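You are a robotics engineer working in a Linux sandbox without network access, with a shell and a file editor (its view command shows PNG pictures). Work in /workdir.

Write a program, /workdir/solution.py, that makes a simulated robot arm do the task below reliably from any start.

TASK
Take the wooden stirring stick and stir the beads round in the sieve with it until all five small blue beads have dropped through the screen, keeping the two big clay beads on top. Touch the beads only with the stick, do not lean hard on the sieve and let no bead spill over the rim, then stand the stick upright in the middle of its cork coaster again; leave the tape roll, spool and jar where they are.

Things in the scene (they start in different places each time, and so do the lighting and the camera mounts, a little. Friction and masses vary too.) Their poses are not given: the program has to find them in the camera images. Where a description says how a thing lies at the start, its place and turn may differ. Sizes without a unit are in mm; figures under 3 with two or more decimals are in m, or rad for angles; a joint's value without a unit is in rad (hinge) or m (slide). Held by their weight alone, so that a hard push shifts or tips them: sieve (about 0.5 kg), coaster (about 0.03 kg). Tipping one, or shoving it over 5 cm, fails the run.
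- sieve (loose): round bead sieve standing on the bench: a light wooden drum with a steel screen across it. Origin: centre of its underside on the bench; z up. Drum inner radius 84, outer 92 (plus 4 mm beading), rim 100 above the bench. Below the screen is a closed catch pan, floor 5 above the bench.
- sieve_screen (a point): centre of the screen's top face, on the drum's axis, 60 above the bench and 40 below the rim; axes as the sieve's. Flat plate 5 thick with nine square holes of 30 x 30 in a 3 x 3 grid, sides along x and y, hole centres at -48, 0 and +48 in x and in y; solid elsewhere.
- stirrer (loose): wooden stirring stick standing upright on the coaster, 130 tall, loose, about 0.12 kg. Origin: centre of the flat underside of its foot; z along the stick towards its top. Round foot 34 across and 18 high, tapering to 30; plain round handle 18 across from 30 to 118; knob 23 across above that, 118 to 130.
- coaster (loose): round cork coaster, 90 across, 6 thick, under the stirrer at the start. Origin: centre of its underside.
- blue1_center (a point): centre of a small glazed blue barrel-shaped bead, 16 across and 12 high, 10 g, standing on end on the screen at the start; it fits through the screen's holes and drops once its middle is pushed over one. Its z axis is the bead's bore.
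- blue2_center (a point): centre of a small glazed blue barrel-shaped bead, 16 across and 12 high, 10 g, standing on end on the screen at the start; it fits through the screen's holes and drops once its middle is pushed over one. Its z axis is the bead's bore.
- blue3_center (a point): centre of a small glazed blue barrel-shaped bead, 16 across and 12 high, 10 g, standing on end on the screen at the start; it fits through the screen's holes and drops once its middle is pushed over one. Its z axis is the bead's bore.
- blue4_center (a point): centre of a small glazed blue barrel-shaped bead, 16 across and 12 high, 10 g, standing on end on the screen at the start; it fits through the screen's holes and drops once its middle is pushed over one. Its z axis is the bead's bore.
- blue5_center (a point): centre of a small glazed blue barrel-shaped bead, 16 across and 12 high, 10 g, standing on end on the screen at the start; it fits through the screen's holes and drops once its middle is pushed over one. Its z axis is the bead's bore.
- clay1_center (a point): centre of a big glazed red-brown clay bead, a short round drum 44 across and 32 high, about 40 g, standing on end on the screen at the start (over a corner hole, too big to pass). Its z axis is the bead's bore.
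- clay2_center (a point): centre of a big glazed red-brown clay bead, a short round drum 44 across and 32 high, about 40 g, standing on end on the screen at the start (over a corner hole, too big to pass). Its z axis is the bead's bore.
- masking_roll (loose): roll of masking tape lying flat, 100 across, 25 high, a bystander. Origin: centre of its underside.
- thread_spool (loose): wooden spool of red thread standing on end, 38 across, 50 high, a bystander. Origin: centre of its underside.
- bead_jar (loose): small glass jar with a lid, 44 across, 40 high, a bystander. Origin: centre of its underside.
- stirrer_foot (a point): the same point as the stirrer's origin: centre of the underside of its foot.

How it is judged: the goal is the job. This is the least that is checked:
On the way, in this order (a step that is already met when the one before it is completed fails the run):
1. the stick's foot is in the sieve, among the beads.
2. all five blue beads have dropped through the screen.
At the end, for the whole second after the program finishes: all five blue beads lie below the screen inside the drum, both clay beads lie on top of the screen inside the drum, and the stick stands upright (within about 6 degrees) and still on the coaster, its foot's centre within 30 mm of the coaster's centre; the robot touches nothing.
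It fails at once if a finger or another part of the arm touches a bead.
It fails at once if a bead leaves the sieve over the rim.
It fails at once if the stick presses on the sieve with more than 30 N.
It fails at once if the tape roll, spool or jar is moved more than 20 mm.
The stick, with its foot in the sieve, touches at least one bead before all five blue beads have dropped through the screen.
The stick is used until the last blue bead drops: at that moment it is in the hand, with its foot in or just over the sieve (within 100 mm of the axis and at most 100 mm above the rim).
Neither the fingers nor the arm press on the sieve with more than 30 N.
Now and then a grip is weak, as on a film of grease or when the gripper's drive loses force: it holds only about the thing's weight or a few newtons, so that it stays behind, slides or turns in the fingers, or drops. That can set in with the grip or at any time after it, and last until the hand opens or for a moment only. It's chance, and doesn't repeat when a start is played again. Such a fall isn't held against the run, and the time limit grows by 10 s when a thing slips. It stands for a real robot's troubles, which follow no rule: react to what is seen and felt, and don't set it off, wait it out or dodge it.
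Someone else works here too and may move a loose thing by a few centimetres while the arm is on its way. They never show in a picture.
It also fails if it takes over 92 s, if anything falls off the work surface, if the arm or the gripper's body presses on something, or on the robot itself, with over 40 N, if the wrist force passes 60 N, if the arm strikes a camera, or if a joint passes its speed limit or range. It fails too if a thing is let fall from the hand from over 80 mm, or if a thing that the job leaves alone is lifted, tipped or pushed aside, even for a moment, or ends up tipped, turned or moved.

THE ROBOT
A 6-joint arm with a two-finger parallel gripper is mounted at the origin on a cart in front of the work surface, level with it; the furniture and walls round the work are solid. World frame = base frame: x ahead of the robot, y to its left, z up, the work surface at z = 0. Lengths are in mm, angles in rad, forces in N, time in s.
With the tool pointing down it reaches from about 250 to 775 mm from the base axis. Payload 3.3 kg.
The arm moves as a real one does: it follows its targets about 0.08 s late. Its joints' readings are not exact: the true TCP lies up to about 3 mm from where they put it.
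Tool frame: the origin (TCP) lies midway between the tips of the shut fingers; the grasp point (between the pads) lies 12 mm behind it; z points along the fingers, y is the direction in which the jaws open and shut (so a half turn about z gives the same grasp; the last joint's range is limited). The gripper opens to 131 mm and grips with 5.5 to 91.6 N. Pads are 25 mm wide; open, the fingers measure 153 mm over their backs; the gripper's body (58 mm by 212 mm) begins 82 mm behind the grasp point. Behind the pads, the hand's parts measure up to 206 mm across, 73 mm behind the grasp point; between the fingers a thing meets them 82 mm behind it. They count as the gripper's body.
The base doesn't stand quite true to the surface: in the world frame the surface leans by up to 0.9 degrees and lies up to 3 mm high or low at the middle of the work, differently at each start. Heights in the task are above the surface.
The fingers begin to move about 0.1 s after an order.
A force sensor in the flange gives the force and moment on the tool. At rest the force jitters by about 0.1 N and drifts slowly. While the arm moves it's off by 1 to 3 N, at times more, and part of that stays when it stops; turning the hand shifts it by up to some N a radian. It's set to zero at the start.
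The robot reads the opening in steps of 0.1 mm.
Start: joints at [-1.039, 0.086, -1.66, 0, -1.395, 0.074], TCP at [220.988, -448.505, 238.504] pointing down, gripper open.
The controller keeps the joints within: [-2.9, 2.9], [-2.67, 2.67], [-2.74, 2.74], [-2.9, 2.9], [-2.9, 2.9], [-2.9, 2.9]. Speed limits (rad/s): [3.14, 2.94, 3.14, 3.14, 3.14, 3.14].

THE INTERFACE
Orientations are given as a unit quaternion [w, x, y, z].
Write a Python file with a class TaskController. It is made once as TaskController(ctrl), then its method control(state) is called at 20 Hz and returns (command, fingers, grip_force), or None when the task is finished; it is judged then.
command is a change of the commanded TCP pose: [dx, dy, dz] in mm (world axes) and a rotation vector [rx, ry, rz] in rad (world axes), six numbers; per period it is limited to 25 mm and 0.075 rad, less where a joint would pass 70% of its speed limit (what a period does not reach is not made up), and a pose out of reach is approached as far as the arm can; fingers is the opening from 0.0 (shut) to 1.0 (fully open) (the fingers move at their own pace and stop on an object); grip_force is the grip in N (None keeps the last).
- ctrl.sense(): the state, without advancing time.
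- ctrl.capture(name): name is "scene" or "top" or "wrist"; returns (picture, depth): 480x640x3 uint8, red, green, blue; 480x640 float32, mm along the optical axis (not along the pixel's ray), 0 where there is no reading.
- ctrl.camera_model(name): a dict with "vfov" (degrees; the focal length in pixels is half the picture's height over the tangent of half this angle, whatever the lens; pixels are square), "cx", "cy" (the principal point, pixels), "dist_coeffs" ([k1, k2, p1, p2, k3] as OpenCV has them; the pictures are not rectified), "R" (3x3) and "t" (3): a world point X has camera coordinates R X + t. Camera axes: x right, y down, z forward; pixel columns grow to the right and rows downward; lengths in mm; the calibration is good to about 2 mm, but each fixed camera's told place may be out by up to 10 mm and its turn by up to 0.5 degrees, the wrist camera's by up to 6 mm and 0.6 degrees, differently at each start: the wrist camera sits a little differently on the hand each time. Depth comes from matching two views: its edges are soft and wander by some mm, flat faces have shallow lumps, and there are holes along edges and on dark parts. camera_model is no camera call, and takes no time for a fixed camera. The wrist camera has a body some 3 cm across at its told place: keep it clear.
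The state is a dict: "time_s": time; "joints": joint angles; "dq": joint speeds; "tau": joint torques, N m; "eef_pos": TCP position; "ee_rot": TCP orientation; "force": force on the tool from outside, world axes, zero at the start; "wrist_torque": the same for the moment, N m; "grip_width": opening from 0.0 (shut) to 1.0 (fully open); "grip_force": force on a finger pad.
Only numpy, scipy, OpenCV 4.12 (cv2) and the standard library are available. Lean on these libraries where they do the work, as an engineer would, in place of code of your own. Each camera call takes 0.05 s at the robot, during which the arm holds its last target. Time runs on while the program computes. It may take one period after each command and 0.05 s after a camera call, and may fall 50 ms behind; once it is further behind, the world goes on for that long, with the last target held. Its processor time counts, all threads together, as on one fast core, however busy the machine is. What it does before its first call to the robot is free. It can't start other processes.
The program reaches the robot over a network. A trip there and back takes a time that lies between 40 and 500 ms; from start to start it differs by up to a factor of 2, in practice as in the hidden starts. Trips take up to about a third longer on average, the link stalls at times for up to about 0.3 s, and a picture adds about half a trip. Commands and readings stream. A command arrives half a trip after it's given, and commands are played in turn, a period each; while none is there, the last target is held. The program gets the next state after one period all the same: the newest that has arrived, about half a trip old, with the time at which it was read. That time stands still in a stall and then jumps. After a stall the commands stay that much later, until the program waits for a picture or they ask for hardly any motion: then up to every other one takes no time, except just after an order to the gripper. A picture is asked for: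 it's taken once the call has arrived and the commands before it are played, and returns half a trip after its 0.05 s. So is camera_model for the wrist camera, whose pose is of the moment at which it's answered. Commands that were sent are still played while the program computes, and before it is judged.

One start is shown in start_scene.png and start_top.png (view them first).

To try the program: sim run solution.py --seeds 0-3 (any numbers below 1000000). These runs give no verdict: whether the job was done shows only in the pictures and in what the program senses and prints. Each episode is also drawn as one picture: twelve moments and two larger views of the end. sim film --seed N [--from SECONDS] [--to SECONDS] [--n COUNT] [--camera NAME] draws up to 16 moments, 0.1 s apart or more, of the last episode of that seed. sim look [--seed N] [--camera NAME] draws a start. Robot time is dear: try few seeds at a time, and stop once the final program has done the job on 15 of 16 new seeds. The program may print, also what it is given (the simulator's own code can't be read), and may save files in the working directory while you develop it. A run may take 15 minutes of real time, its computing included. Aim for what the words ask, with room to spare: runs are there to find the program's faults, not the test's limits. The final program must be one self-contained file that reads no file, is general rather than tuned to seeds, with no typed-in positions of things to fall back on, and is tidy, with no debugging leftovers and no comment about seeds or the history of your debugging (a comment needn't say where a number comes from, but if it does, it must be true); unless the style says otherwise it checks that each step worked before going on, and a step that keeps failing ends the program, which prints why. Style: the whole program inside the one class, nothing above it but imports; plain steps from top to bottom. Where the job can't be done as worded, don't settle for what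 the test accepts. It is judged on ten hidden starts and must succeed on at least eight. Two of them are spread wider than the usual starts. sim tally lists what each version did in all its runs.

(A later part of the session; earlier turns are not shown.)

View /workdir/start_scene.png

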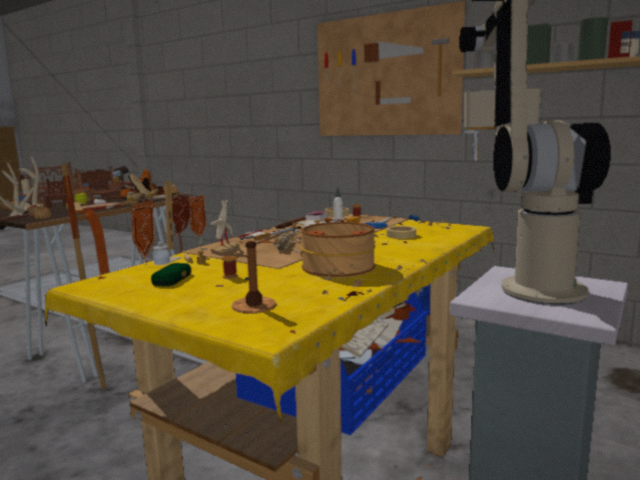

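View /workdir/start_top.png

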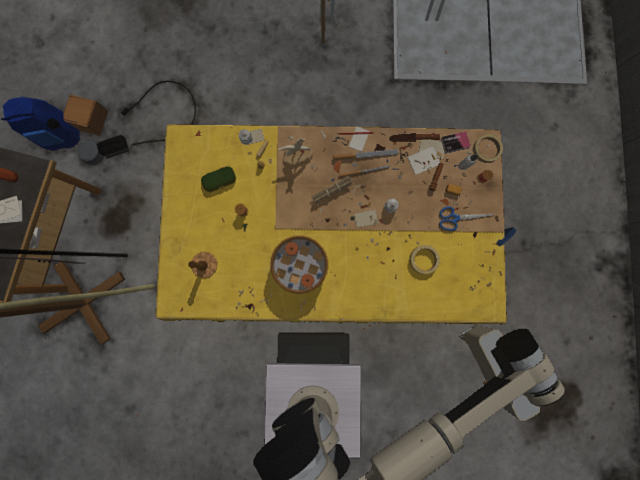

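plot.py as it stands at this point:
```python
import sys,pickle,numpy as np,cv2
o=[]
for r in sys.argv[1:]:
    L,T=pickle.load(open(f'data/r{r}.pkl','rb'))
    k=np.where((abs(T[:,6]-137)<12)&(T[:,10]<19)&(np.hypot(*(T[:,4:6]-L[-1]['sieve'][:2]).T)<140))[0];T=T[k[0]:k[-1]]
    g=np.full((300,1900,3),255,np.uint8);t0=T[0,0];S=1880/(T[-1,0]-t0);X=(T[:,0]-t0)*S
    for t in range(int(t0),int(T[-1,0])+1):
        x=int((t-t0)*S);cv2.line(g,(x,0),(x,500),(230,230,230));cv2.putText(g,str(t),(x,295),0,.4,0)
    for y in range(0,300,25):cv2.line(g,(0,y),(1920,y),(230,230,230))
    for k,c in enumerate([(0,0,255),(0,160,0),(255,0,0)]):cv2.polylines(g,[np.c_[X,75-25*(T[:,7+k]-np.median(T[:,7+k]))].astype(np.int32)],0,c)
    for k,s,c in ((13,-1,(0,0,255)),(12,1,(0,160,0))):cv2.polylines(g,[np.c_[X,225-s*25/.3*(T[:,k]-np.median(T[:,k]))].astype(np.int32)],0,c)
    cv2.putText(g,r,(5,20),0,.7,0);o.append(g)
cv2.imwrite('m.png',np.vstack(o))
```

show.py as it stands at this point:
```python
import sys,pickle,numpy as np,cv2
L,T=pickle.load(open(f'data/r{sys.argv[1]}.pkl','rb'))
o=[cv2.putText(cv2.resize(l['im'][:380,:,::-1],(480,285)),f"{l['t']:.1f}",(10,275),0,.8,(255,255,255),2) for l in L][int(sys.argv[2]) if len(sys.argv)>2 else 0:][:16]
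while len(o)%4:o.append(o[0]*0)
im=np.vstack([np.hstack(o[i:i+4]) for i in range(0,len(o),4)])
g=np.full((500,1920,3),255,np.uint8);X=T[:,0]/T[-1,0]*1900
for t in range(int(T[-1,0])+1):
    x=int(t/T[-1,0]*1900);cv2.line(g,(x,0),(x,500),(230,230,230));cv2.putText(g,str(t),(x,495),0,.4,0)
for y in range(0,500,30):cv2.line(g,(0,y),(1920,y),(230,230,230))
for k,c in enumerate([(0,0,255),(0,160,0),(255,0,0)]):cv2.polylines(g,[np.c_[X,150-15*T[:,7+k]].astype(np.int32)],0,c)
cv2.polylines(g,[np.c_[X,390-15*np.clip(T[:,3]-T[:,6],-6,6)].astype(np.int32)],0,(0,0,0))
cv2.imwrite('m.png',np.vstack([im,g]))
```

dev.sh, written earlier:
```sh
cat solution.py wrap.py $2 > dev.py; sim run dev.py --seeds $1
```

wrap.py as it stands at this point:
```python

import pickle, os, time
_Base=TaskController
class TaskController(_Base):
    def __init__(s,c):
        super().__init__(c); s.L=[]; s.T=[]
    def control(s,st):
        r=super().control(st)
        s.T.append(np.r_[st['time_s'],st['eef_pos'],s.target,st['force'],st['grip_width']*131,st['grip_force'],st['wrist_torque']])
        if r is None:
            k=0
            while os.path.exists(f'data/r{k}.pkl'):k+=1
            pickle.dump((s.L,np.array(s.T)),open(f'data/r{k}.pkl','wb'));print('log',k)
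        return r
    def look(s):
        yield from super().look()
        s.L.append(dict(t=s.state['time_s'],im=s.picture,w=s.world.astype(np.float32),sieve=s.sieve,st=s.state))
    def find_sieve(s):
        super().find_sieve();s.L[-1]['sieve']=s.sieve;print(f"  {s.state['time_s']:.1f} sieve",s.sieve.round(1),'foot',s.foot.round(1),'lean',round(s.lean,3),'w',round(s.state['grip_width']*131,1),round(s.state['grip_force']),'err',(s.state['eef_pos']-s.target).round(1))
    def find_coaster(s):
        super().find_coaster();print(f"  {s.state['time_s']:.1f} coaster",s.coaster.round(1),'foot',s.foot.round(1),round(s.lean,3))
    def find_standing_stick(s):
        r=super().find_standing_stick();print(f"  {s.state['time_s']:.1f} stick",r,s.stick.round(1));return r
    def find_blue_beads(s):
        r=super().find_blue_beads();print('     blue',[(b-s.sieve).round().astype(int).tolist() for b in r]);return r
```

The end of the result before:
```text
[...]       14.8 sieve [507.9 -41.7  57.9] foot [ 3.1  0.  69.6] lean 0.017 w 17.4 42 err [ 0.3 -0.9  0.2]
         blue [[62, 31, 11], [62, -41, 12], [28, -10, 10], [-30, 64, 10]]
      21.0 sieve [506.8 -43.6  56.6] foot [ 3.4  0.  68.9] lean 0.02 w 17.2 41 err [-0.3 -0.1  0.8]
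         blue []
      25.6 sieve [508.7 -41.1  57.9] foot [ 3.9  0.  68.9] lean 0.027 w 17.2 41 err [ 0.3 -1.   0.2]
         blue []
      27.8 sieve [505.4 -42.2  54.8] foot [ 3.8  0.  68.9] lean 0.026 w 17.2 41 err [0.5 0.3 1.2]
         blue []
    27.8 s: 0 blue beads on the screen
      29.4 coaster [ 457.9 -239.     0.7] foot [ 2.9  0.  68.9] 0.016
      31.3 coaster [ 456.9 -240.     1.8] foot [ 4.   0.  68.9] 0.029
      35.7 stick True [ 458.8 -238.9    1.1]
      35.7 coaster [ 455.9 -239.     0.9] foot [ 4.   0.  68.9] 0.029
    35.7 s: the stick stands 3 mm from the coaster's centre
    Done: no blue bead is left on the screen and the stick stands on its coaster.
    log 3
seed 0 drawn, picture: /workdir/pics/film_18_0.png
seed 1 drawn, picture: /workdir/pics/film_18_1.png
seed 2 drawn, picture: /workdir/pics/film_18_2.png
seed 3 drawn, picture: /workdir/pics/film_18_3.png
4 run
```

```bash
cd /workdir; rm data/r5.pkl data/r0.pkl data/r1.pkl; sed -i 's/w=s.world.astype(np.float32)/w=s.world.astype(np.float16)/' wrap.py; python3 plot.py 2 3 4; cp m.png m2.png;python3 show.py 2
```

View /workdir/m2.png

View /workdir/m.png

View /workdir/pics/film_18_2.png

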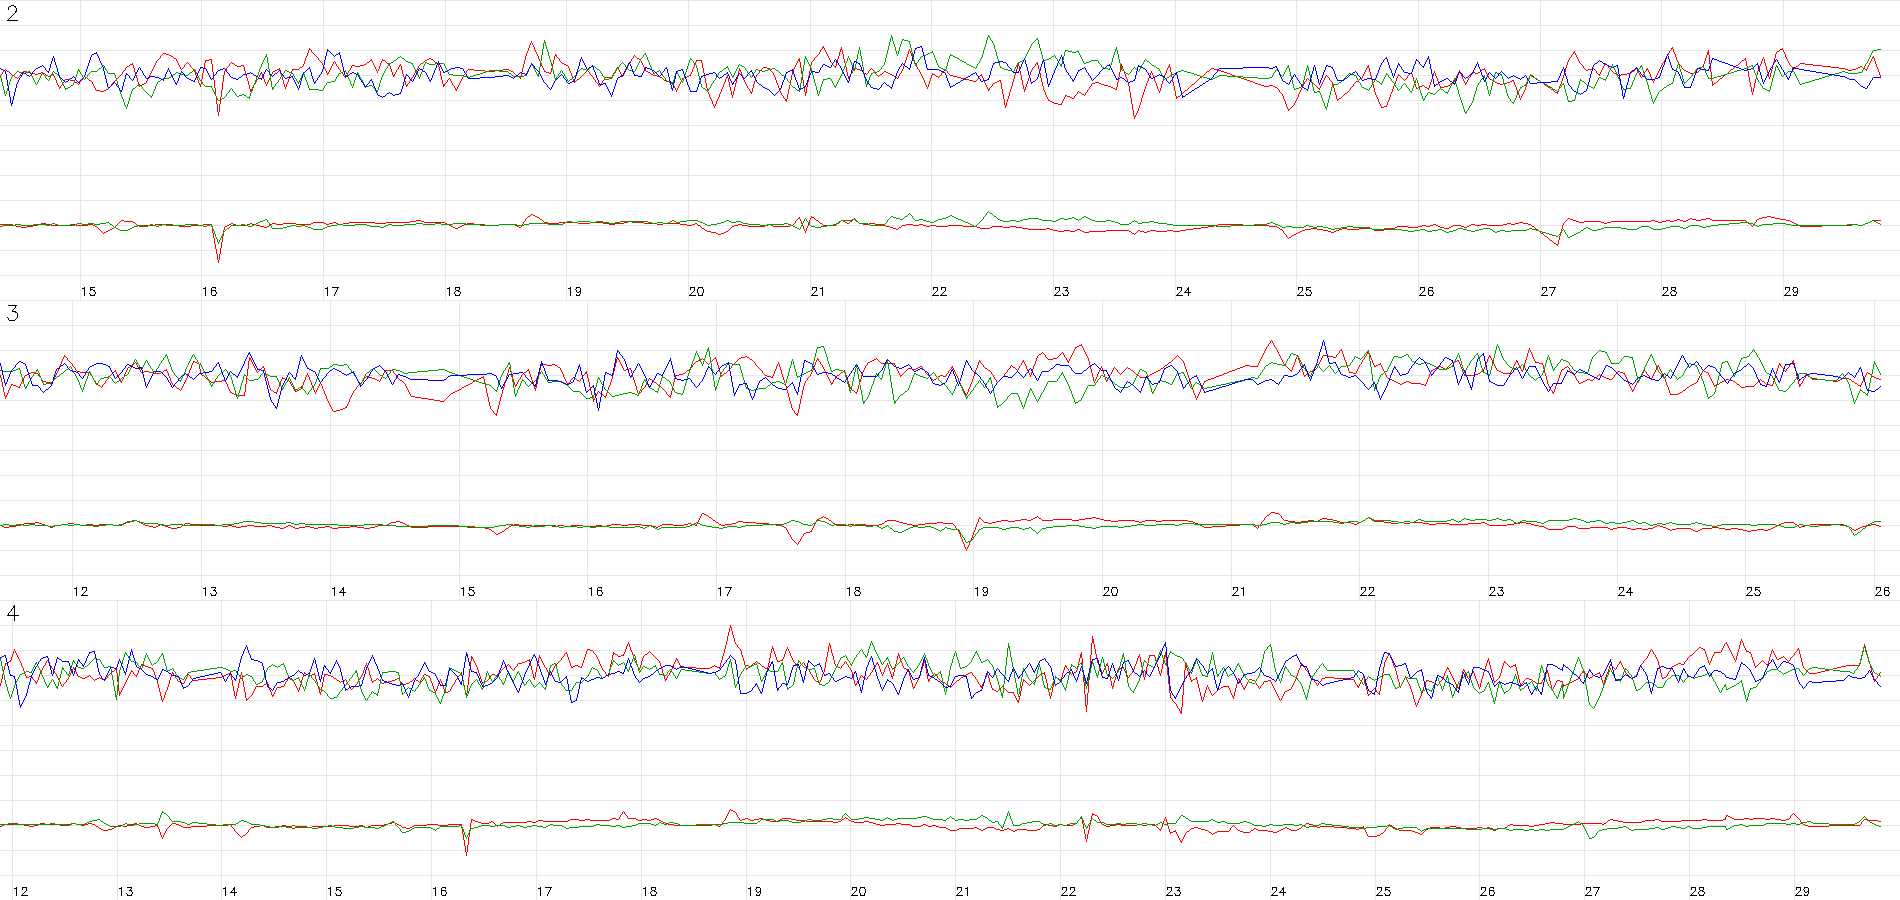

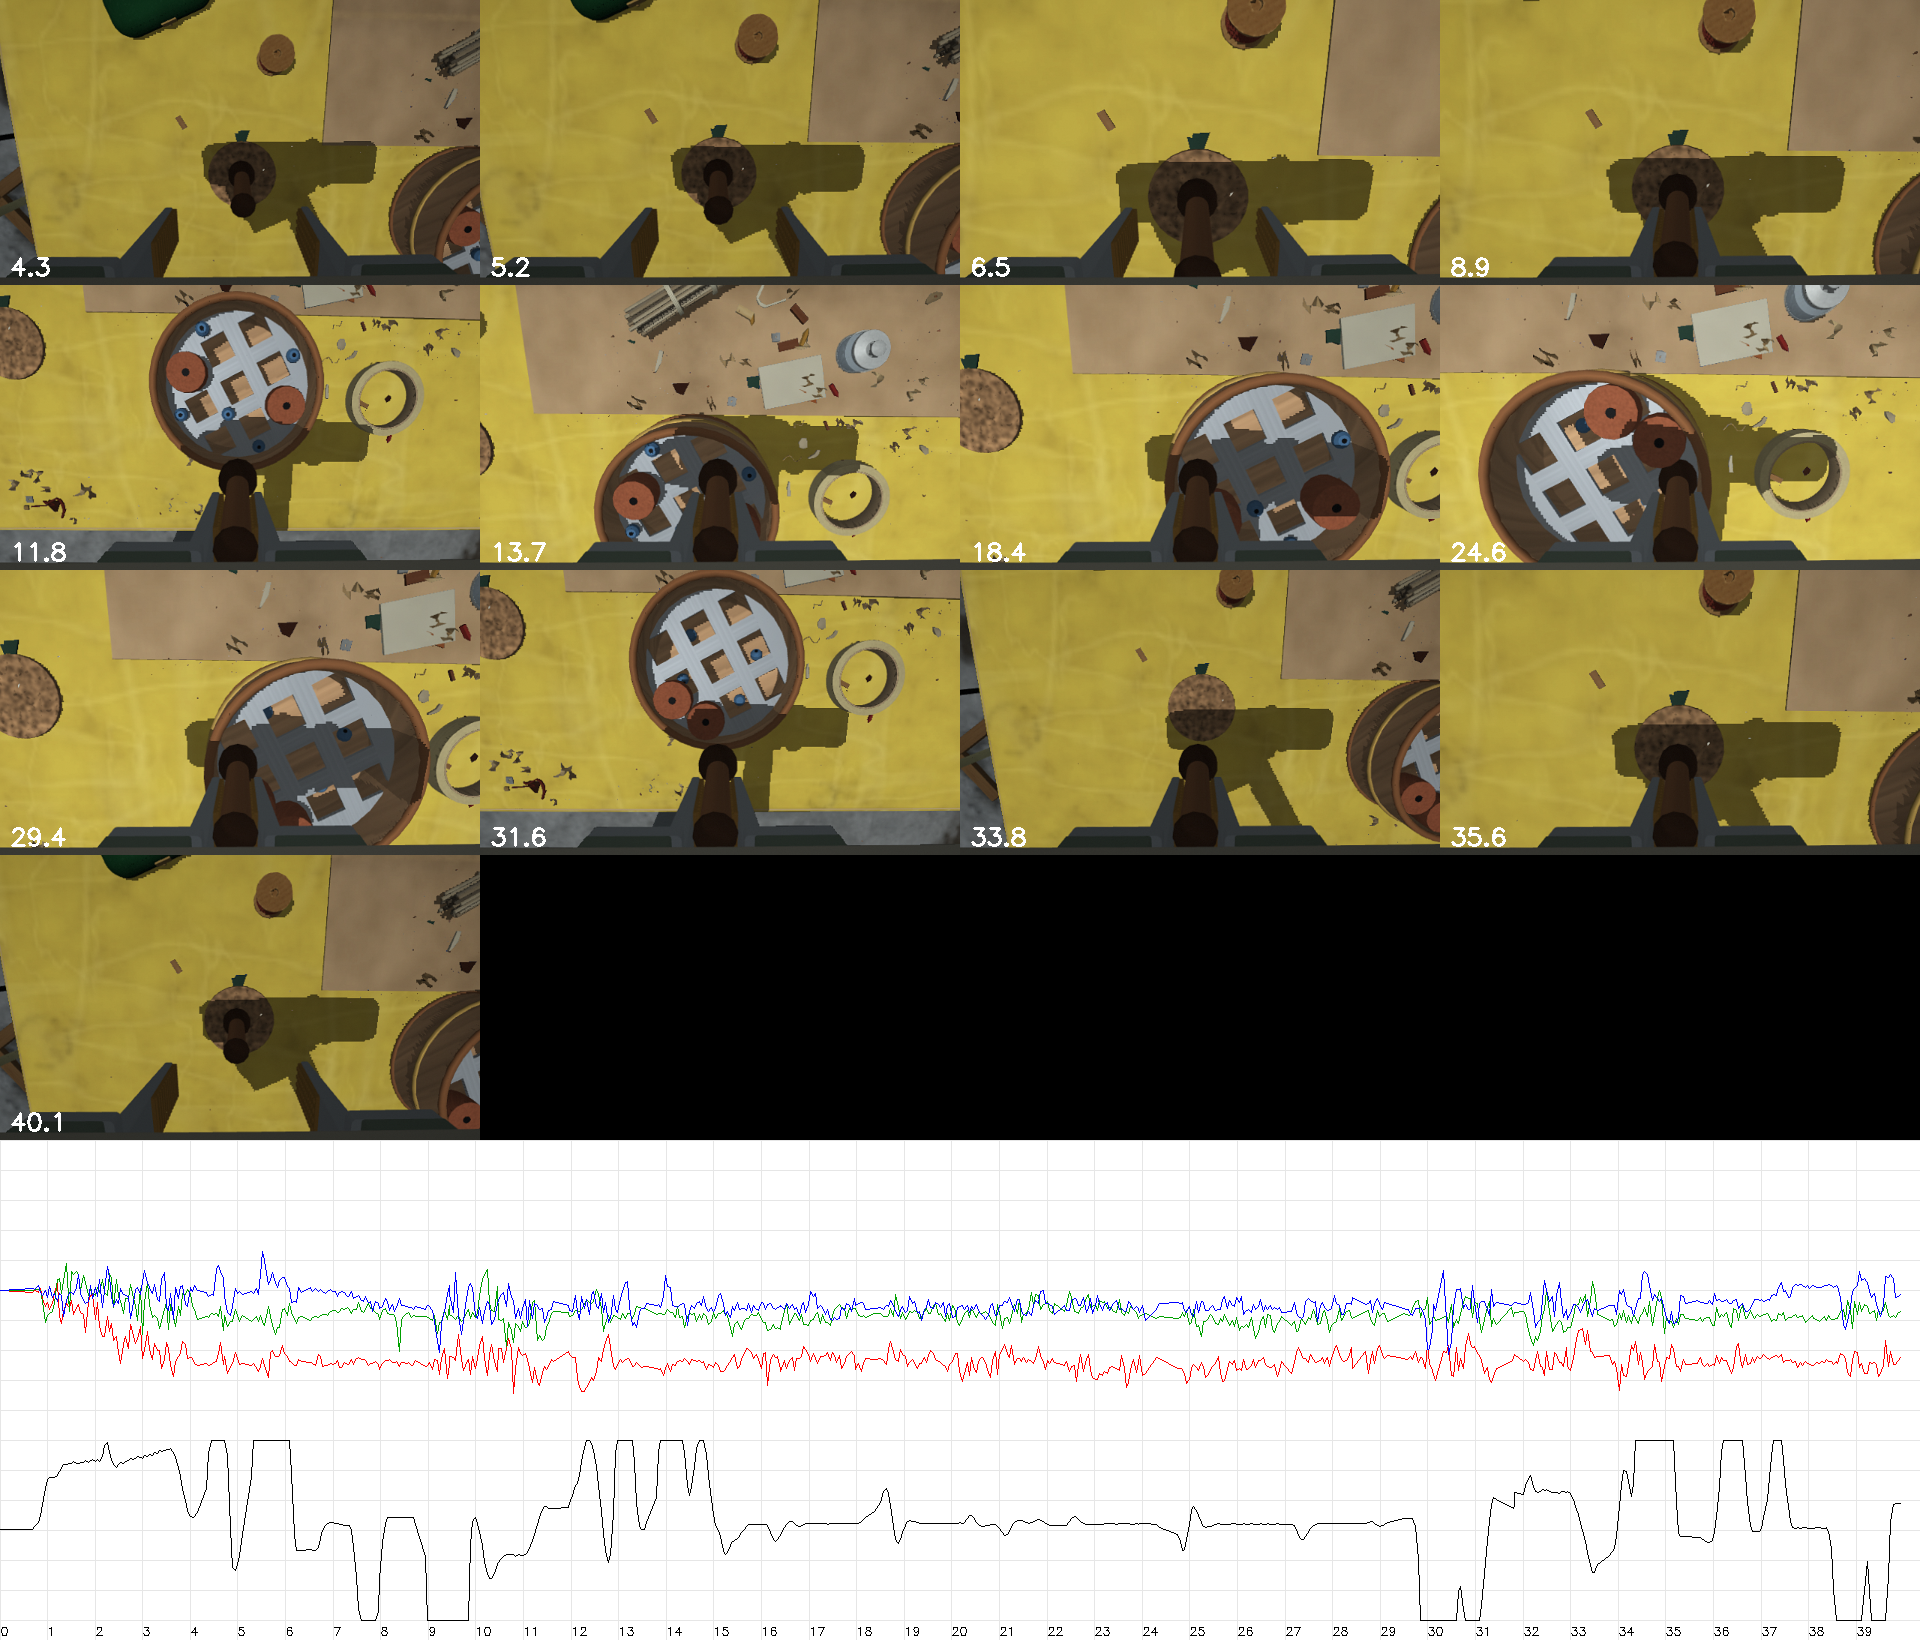

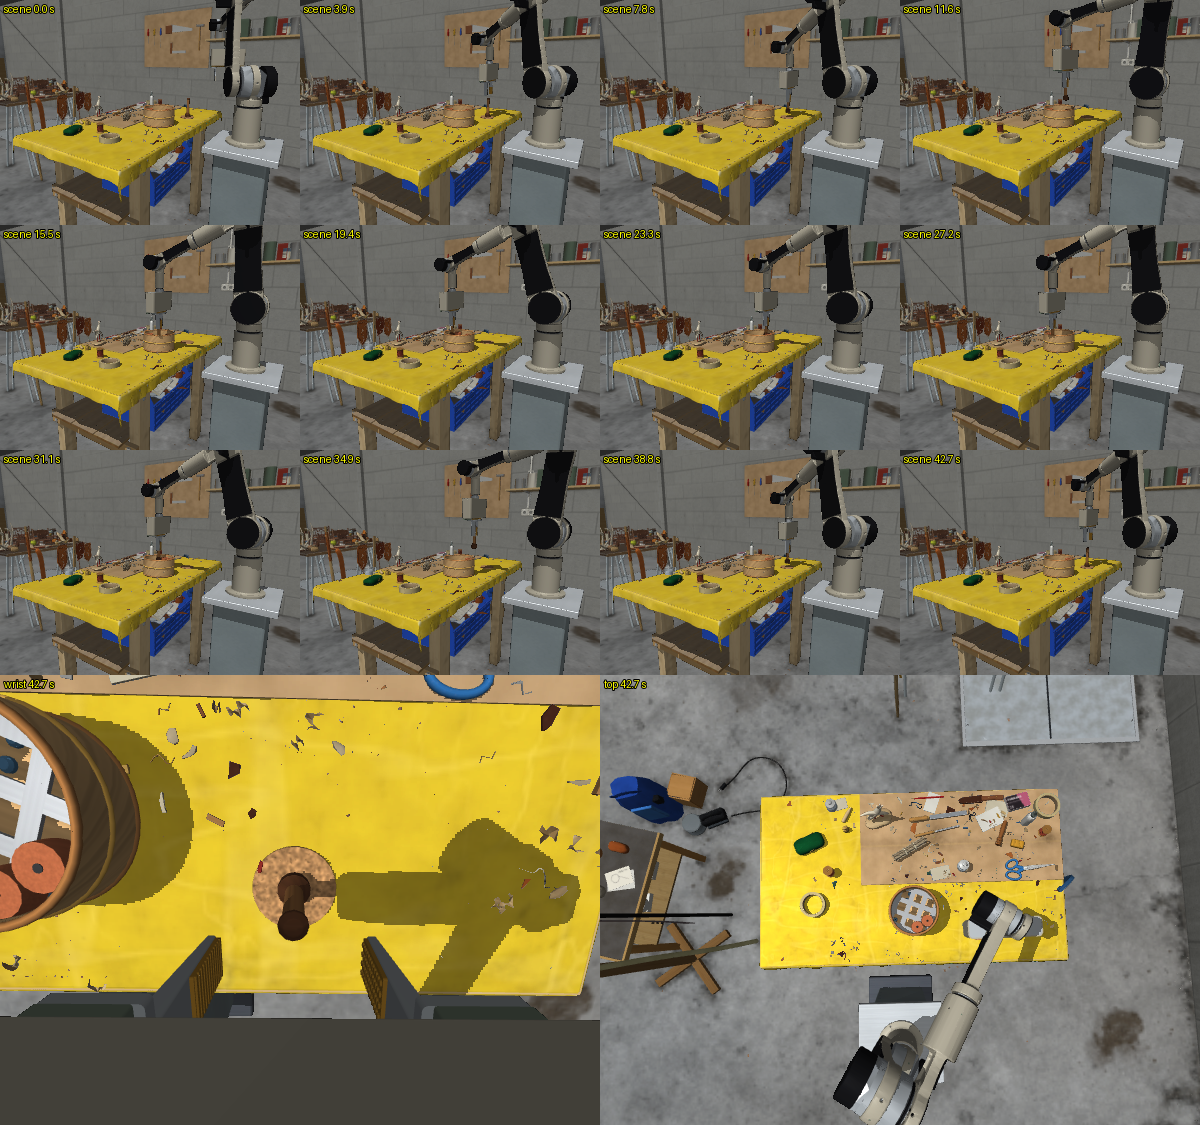

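```bash
cd /workdir; rm data/r*.pkl; sh dev.sh 4-11 > o.txt; grep -v "blue \[" o.txt | cut -c1-130
```

```text
seed 4: ran (42.34 s, 0.87 s of it while the program computed)
  peaks (forces smoothed over 0.04 s; joint_speed as a share of its limit): {'wrist_N': 3.56, 'joint_speed': 0.3}
  printed:
      4.6 stick True [383.1 390.2   4.6]
      5.6 stick True [383.3 389.6   4.7]
      12.6 sieve [494.5 -93.   58.7] foot [-2.   0.  75.6] lean -0.028 w 17.5 35 err [-0.2  0.2  0.6]
    12.6 s: 5 blue beads on the screen
      14.2 sieve [495.1 -93.6  58.8] foot [-0.7  0.  75.6] lean -0.011 w 17.5 35 err [-0.6 -0.  -0.5]
      18.7 sieve [497.5 -93.3  59.9] foot [-1.6  0.  75.2] lean -0.02 w 17.4 41 err [ 0.  -1.4  0.2]
      24.9 sieve [498.  -93.3  58.8] foot [-1.1  0.  74.9] lean -0.016 w 17.2 41 err [-0.3 -0.1  0.7]
      29.5 sieve [499.1 -92.9  59.9] foot [-0.7  0.  74.8] lean -0.012 w 17.2 41 err [ 0.1 -1.1  0.1]
      31.7 sieve [496.3 -92.6  58.3] foot [-1.1  0.  74.8] lean -0.014 w 17.2 41 err [ 0.5 -0.3  1.1]
    31.7 s: 0 blue beads on the screen
      34.5 coaster [373.2 388.5   4.8] foot [-1.3  0.  74.9] -0.018
      36.3 coaster [374.2 387.5   5.3] foot [-1.4  0.  74.8] -0.019
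      41.0 stick True [376.8 389.8   4.7]
      41.0 coaster [375.2 388.5   5.4] foot [-1.4  0.  74.8] -0.019
    41.0 s: the stick stands 2 mm from the coaster's centre
    Done: no blue bead is left on the screen and the stick stands on its coaster.
    log 1
seed 5: ran (41.08 s, 0.78 s of it while the program computed)
  peaks (forces smoothed over 0.04 s; joint_speed as a share of its limit): {'wrist_N': 3.62, 'joint_speed': 0.25}
  printed:
      4.4 stick True [462.  270.6   5.6]
      5.4 stick True [462.  269.6   5.7]
      11.8 sieve [510.6 -31.6  55.5] foot [-0.4  0.  74. ] lean -0.015 w 17.5 35 err [ 0.1 -0.4  1.2]
    11.8 s: 5 blue beads on the screen
      13.5 sieve [510.5 -32.   55.6] foot [ 0.2  0.  74. ] lean -0.008 w 17.5 35 err [-0.6  0.  -0.6]
      18.2 sieve [513.5 -31.1  56.6] foot [ 0.3  0.  73.5] lean -0.005 w 17.4 42 err [ 0.3 -0.7  0.1]
      24.3 sieve [512.9 -31.4  55.7] foot [ 0.1  0.  73.1] lean -0.008 w 17.2 41 err [-0.3 -0.2  0.7]
      28.9 sieve [515.  -31.   56.7] foot [ 0.9  0.  73.2] lean 0.0 w 17.2 41 err [ 0.4 -0.7  0.1]
      31.2 sieve [511.8 -31.8  55. ] foot [-0.7  0.  73.2] lean -0.018 w 17.2 41 err [0.5 0.2 1.2]
    31.2 s: 0 blue beads on the screen
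      33.2 coaster [454.3 275.2   6.1] foot [ 0.2  0.  73.1] -0.006
      35.0 coaster [455.3 276.2   6.3] foot [-0.9  0.  73.2] -0.02
      39.7 stick True [458.9 276.6   5.8]
      39.7 coaster [454.3 275.2   6.2] foot [-0.9  0.  73.2] -0.02
    39.7 s: the stick stands 5 mm from the coaster's centre
    Done: no blue bead is left on the screen and the stick stands on its coaster.
    log 0
seed 6: ran (52.85 s, 0.51 s of it while the program computed)
  peaks (forces smoothed over 0.04 s; joint_speed as a share of its limit): {'wrist_N': 4.12, 'joint_speed': 0.26}
  printed:
      4.2 stick True [466.6 308.3  13.5]
      5.1 stick True [466.2 308.3  13.8]
      11.3 sieve [512.2  37.   65.9] foot [-1.3  0.  67.1] lean -0.026 w 17.5 35 err [0.5 0.5 0.9]
    11.3 s: 5 blue beads on the screen
      13.0 sieve [513.2  37.2  66.8] foot [-1.3  0.  67.1] lean -0.025 w 17.5 35 err [-0.6 -0.7 -0.7]
      15.7 sieve [514.7  37.3  67.5] foot [-1.8  0.  67.1] lean -0.031 w 17.5 35 err [ 0.4 -0.3  0.1]
    17.8 s: met resistance, backing off
      18.5 sieve [516.5  36.7  67. ] foot [-0.9  0.  66.8] lean -0.021 w 17.4 42 err [0.3 0.2 0.1]
      20.8 sieve [516.1  37.   67.2] foot [-2.1  0.  66.6] lean -0.036 w 17.4 42 err [-0.4 -0.2  0.6]
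    22.6 s: met resistance, backing off
      23.3 sieve [510.4  36.9  66.2] foot [-1.5  0.  66.7] lean -0.028 w 17.4 42 err [0.2 0.2 0.4]
      25.4 sieve [512.4  37.7  67.3] foot [-1.5  0.  66.6] lean -0.027 w 17.4 42 err [ 0.5 -0.2  0.1]
    27.4 s: met resistance, backing off
      28.1 sieve [513.6  36.9  67. ] foot [-1.1  0.  66.7] lean -0.024 w 17.4 42 err [0.3 0.3 0.3]
      30.4 sieve [513.2  37.2  67.3] foot [-2.1  0.  66.7] lean -0.037 w 17.4 42 err [-0.2 -0.2  0.7]
      36.8 sieve [512.5  36.4  66.6] foot [-1.6  0.  66.2] lean -0.028 w 17.2 41 err [0.2 0.2 0.3]
    39.0 s: met resistance, backing off
      39.6 sieve [515.   36.7  67. ] foot [-1.9  0.  66.1] lean -0.033 w 17.2 41 err [-0.1 -0.8  1. ]
    40.1 s: met resistance, backing off
      40.9 sieve [516.4  36.7  67.1] foot [-1.4  0.  66.2] lean -0.029 w 17.2 41 err [-0.   0.   0.4]
      43.1 sieve [513.3  36.9  65.5] foot [-1.3  0.  66. ] lean -0.025 w 17.2 41 err [ 0.7 -0.5  1.2]
    43.1 s: 0 blue beads on the screen
      45.0 coaster [464.2 305.4  13.8] foot [-0.6  0.  66.1] -0.017
      46.8 coaster [463.2 304.4  14.2] foot [-1.1  0.  66.1] -0.023
      51.4 stick True [466.8 307.5  13.8]
      51.4 coaster [462.2 305.4  14.1] foot [-1.1  0.  66.1] -0.023
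    51.4 s: the stick stands 5 mm from the coaster's centre
    Done: no blue bead is left on the screen and the stick stands on its coaster.
    log 3
seed 7: ran (41.53 s, 0.67 s of it while the program computed)
  peaks (forces smoothed over 0.04 s; joint_speed as a share of its limit): {'wrist_N': 5.15, 'joint_speed': 0.29}
  printed:
      4.1 stick True [361.9 261.9   7.9]
      5.0 stick True [363.2 261.6   8.1]
      11.1 sieve [490.7  76.8  59.1] foot [-0.8  0.  71.1] lean -0.023 w 17.5 35 err [-0.1 -0.   1. ]
    11.1 s: 5 blue beads on the screen
      13.1 sieve [492.3  76.   60.9] foot [-0.2  0.  71. ] lean -0.013 w 17.5 35 err [-0.6 -0.6 -0.4]
    14.7 s: met resistance, backing off
      15.4 sieve [492.9  75.8  61.3] foot [ 1.1  0.  70.9] lean -0.001 w 17.5 35 err [-0.1  0.2  0.1]
      19.1 sieve [493.2  77.9  61.2] foot [ 0.3  0.  70.6] lean -0.009 w 17.4 42 err [-0.2 -0.5  0.7]
      25.3 sieve [492.7  74.9  60.8] foot [ 0.6  0.  70.2] lean -0.005 w 17.2 42 err [0.3 0.1 0.1]
      29.9 sieve [493.5  77.9  61.2] foot [-0.3  0.  70.2] lean -0.018 w 17.2 42 err [-0.2 -0.5  0.8]
      32.1 sieve [490.9  76.5  58.6] foot [ 0.2  0.  70.3] lean -0.008 w 17.2 42 err [0.5 0.4 1.5]
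    32.1 s: 0 blue beads on the screen
      33.8 coaster [364.5 263.5   6.9] foot [ 0.5  0.  70.3] -0.008
      35.6 coaster [363.5 264.5   8.4] foot [ 0.4  0.  70.1] -0.009
      40.1 stick True [365.5 264.8   7.8]
      40.1 coaster [362.5 263.5   7.4] foot [ 0.4  0.  70.1] -0.009
    40.1 s: the stick stands 3 mm from the coaster's centre
    Done: no blue bead is left on the screen and the stick stands on its coaster.
    log 2
seed 8: ran (39.17 s, 0.52 s of it while the program computed)
  peaks (forces smoothed over 0.04 s; joint_speed as a share of its limit): {'wrist_N': 3.64, 'joint_speed': 0.22}
  printed:
      4.0 stick True [570.3 202.1   6.2]
      5.0 stick True [571.2 202.7   6.2]
      11.3 sieve [510.8  32.4  59.7] foot [ 0.   0.  68.9] lean -0.022 w 17.5 19 err [ 0.5 -0.5  1.2]
    11.3 s: 5 blue beads on the screen
      12.8 sieve [511.4  32.9  60.6] foot [-0.2  0.  68.9] lean -0.026 w 17.5 19 err [-0.3 -0.4 -0.2]
      16.7 sieve [514.3  33.7  61.1] foot [-0.4  0.  68.7] lean -0.026 w 17.5 19 err [ 0.4 -0.2  0.1]
      23.0 sieve [512.3  33.4  61.1] foot [ 4.7  0.  68.7] lean 0.028 w 17.5 19 err [-0.2 -0.2  0.8]
      27.8 sieve [514.2  33.7  61. ] foot [-3.4  0.  68.5] lean -0.06 w 17.5 19 err [ 0.4 -0.3  0.1]
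      30.1 sieve [511.1  32.4  60. ] foot [-2.5  0.  68.6] lean -0.052 w 17.5 19 err [0.5 0.3 1.4]
    30.1 s: 0 blue beads on the screen
      31.6 coaster [564.9 197.2   7.3] foot [-3.1  0.  68.7] -0.059
      33.4 coaster [563.9 196.2   6.8] foot [-2.6  0.  68.6] -0.053
      37.8 stick True [565.8 197.4   6.1]
      37.8 coaster [564.9 197.2   6.8] foot [-2.6  0.  68.6] -0.053
    37.8 s: the stick stands 1 mm from the coaster's centre
    Done: no blue bead is left on the screen and the stick stands on its coaster.
    log 4
seed 9: ran (45.07 s, 0.49 s of it while the program computed)
  peaks (forces smoothed over 0.04 s; joint_speed as a share of its limit): {'wrist_N': 4.79, 'joint_speed': 0.25}
  printed:
      4.6 stick True [521.9 401.6   5.2]
      5.5 stick True [523.3 401.    4.9]
      12.7 sieve [489.4 -95.5  61.8] foot [ 0.3  0.  68.5] lean -0.009 w 17.5 23 err [0.4 0.2 1. ]
    12.7 s: 5 blue beads on the screen
      14.5 sieve [490.2 -95.3  61.8] foot [ 0.3  0.  68.5] lean -0.007 w 17.5 23 err [-0.6 -0.1 -0.4]
      17.1 sieve [489.8 -95.6  61.7] foot [-0.3  0.  68.6] lean -0.016 w 17.5 23 err [-0.2 -0.2  0.7]
      23.1 sieve [491.6 -94.9  62.1] foot [-2.8  0.  68.1] lean -0.042 w 17.4 23 err [ 0.  -1.4  0.1]
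      27.8 sieve [489.8 -95.8  61.7] foot [ 1.9  0.  68.5] lean 0.009 w 17.5 23 err [-0.3 -0.2  0.7]
      32.5 sieve [491.5 -94.8  62.1] foot [-1.6  0.  68.3] lean -0.025 w 17.5 23 err [ 0.2 -0.8  0.1]
      34.7 sieve [489.2 -95.5  61.5] foot [-1.4  0.  68.3] lean -0.025 w 17.5 23 err [ 0.5 -0.2  1.1]
    34.7 s: 0 blue beads on the screen
      37.4 coaster [526.5 406.2   5.6] foot [-1.   0.  68.3] -0.018
      39.3 coaster [525.5 407.2   5.3] foot [-0.9  0.  68.4] -0.02
      43.7 stick True [528.8 410.    4.7]
      43.7 coaster [526.5 406.2   5.6] foot [-0.9  0.  68.4] -0.02
    43.7 s: the stick stands 4 mm from the coaster's centre
    Done: no blue bead is left on the screen and the stick stands on its coaster.
    log 6
seed 10: ran (40.02 s, 0.64 s of it while the program computed)
  peaks (forces smoothed over 0.04 s; joint_speed as a share of its limit): {'wrist_N': 3.66, 'joint_speed': 0.22}
  printed:
      2.5 stick True [ 404.6 -183.4    4.3]
      3.5 stick True [ 404.7 -184.1    4.3]
      9.8 sieve [509.5  10.1  58.2] foot [-0.1  0.  74.1] lean -0.017 w 17.5 35 err [-0.3 -0.2  0.3]
    9.8 s: 5 blue beads on the screen
      11.5 sieve [511.1  10.2  59.4] foot [-0.5  0.  74.2] lean -0.021 w 17.5 35 err [-0.6 -0.1 -0.4]
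      17.7 sieve [511.2   9.8  58.2] foot [ 0.2  0.  73.7] lean -0.014 w 17.4 41 err [-0.2 -0.2  0.8]
      23.8 sieve [512.2  10.1  59.8] foot [ 0.3  0.  73.4] lean -0.013 w 17.2 40 err [ 0.4 -0.3  0.1]
      28.5 sieve [511.6   9.9  58.2] foot [ 0.7  0.  73.5] lean -0.01 w 17.2 40 err [-0.3 -0.1  0.8]
      30.7 sieve [510.5  10.7  57.6] foot [-0.3  0.  73.4] lean -0.021 w 17.2 40 err [ 0.6 -0.5  1.5]
    30.7 s: 0 blue beads on the screen
      32.3 coaster [ 406.2 -186.1    4.8] foot [ 1.   0.  73.4] -0.005
      34.2 coaster [ 405.2 -185.1    4.8] foot [-0.6  0.  73.4] -0.024
      38.6 stick True [ 410.5 -184.4    4. ]
      38.6 coaster [ 404.2 -186.1    4.6] foot [-0.6  0.  73.4] -0.024
    38.6 s: the stick stands 6 mm from the coaster's centre
    Done: no blue bead is left on the screen and the stick stands on its coaster.
    log 5
seed 11: ran (41.63 s, 0.32 s of it while the program computed)
  peaks (forces smoothed over 0.04 s; joint_speed as a share of its limit): {'wrist_N': 3.56, 'joint_speed': 0.28}
  printed:
      4.1 stick True [411.1 301.7  -3.6]
      5.1 stick True [411.7 301.1  -3.2]
      11.6 sieve [509.4  -2.1  51.7] foot [ 0.4  0.  74.2] lean -0.004 w 17.5 35 err [-0.7 -0.5  0.5]
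    11.6 s: 5 blue beads on the screen
      13.6 sieve [512.5  -0.8  52.8] foot [ 0.8  0.  74.2] lean -0.002 w 17.5 35 err [-0.6  0.  -0.5]
      18.9 sieve [511.4  -2.2  53.6] foot [ 0.8  0.  73.9] lean -0.001 w 17.4 41 err [-0.2 -0.3  0.8]
      25.0 sieve [ 5.13e+02 -1.00e-01  5.27e+01] foot [ 0.6  0.  73.5] lean -0.004 w 17.2 41 err [ 0.4 -0.3  0.1]
      29.6 sieve [512.2  -1.6  53.5] foot [ 0.9  0.  73.4] lean -0.001 w 17.2 41 err [-0.3 -0.1  0.8]
      31.9 sieve [510.9  -1.6  51.3] foot [ 0.7  0.  73.5] lean -0.001 w 17.2 41 err [ 0.6 -0.5  1.3]
    31.9 s: 0 blue beads on the screen
      33.8 coaster [419.5 302.5  -3.8] foot [-0.   0.  73.4] -0.01
      35.8 coaster [418.5 301.5  -2.9] foot [ 0.5  0.  73.5] -0.006
      40.3 stick True [420.3 303.5  -3.3]
      40.3 coaster [417.5 302.5  -3.4] foot [ 0.5  0.  73.5] -0.006
    40.3 s: the stick stands 3 mm from the coaster's centre
    Done: no blue bead is left on the screen and the stick stands on its coaster.
    log 7
seed 4 drawn, picture: /workdir/pics/film_26_4.png
seed 5 drawn, picture: /workdir/pics/film_26_5.png
seed 6 drawn, picture: /workdir/pics/film_26_6.png
seed 7 drawn, picture: /workdir/pics/film_26_7.png
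seed 8 drawn, picture: /workdir/pics/film_26_8.png
seed 9 drawn, picture: /workdir/pics/film_26_9.png
seed 10 drawn, picture: /workdir/pics/film_26_10.png
seed 11 drawn, picture: /workdir/pics/film_26_11.png
8 run
```

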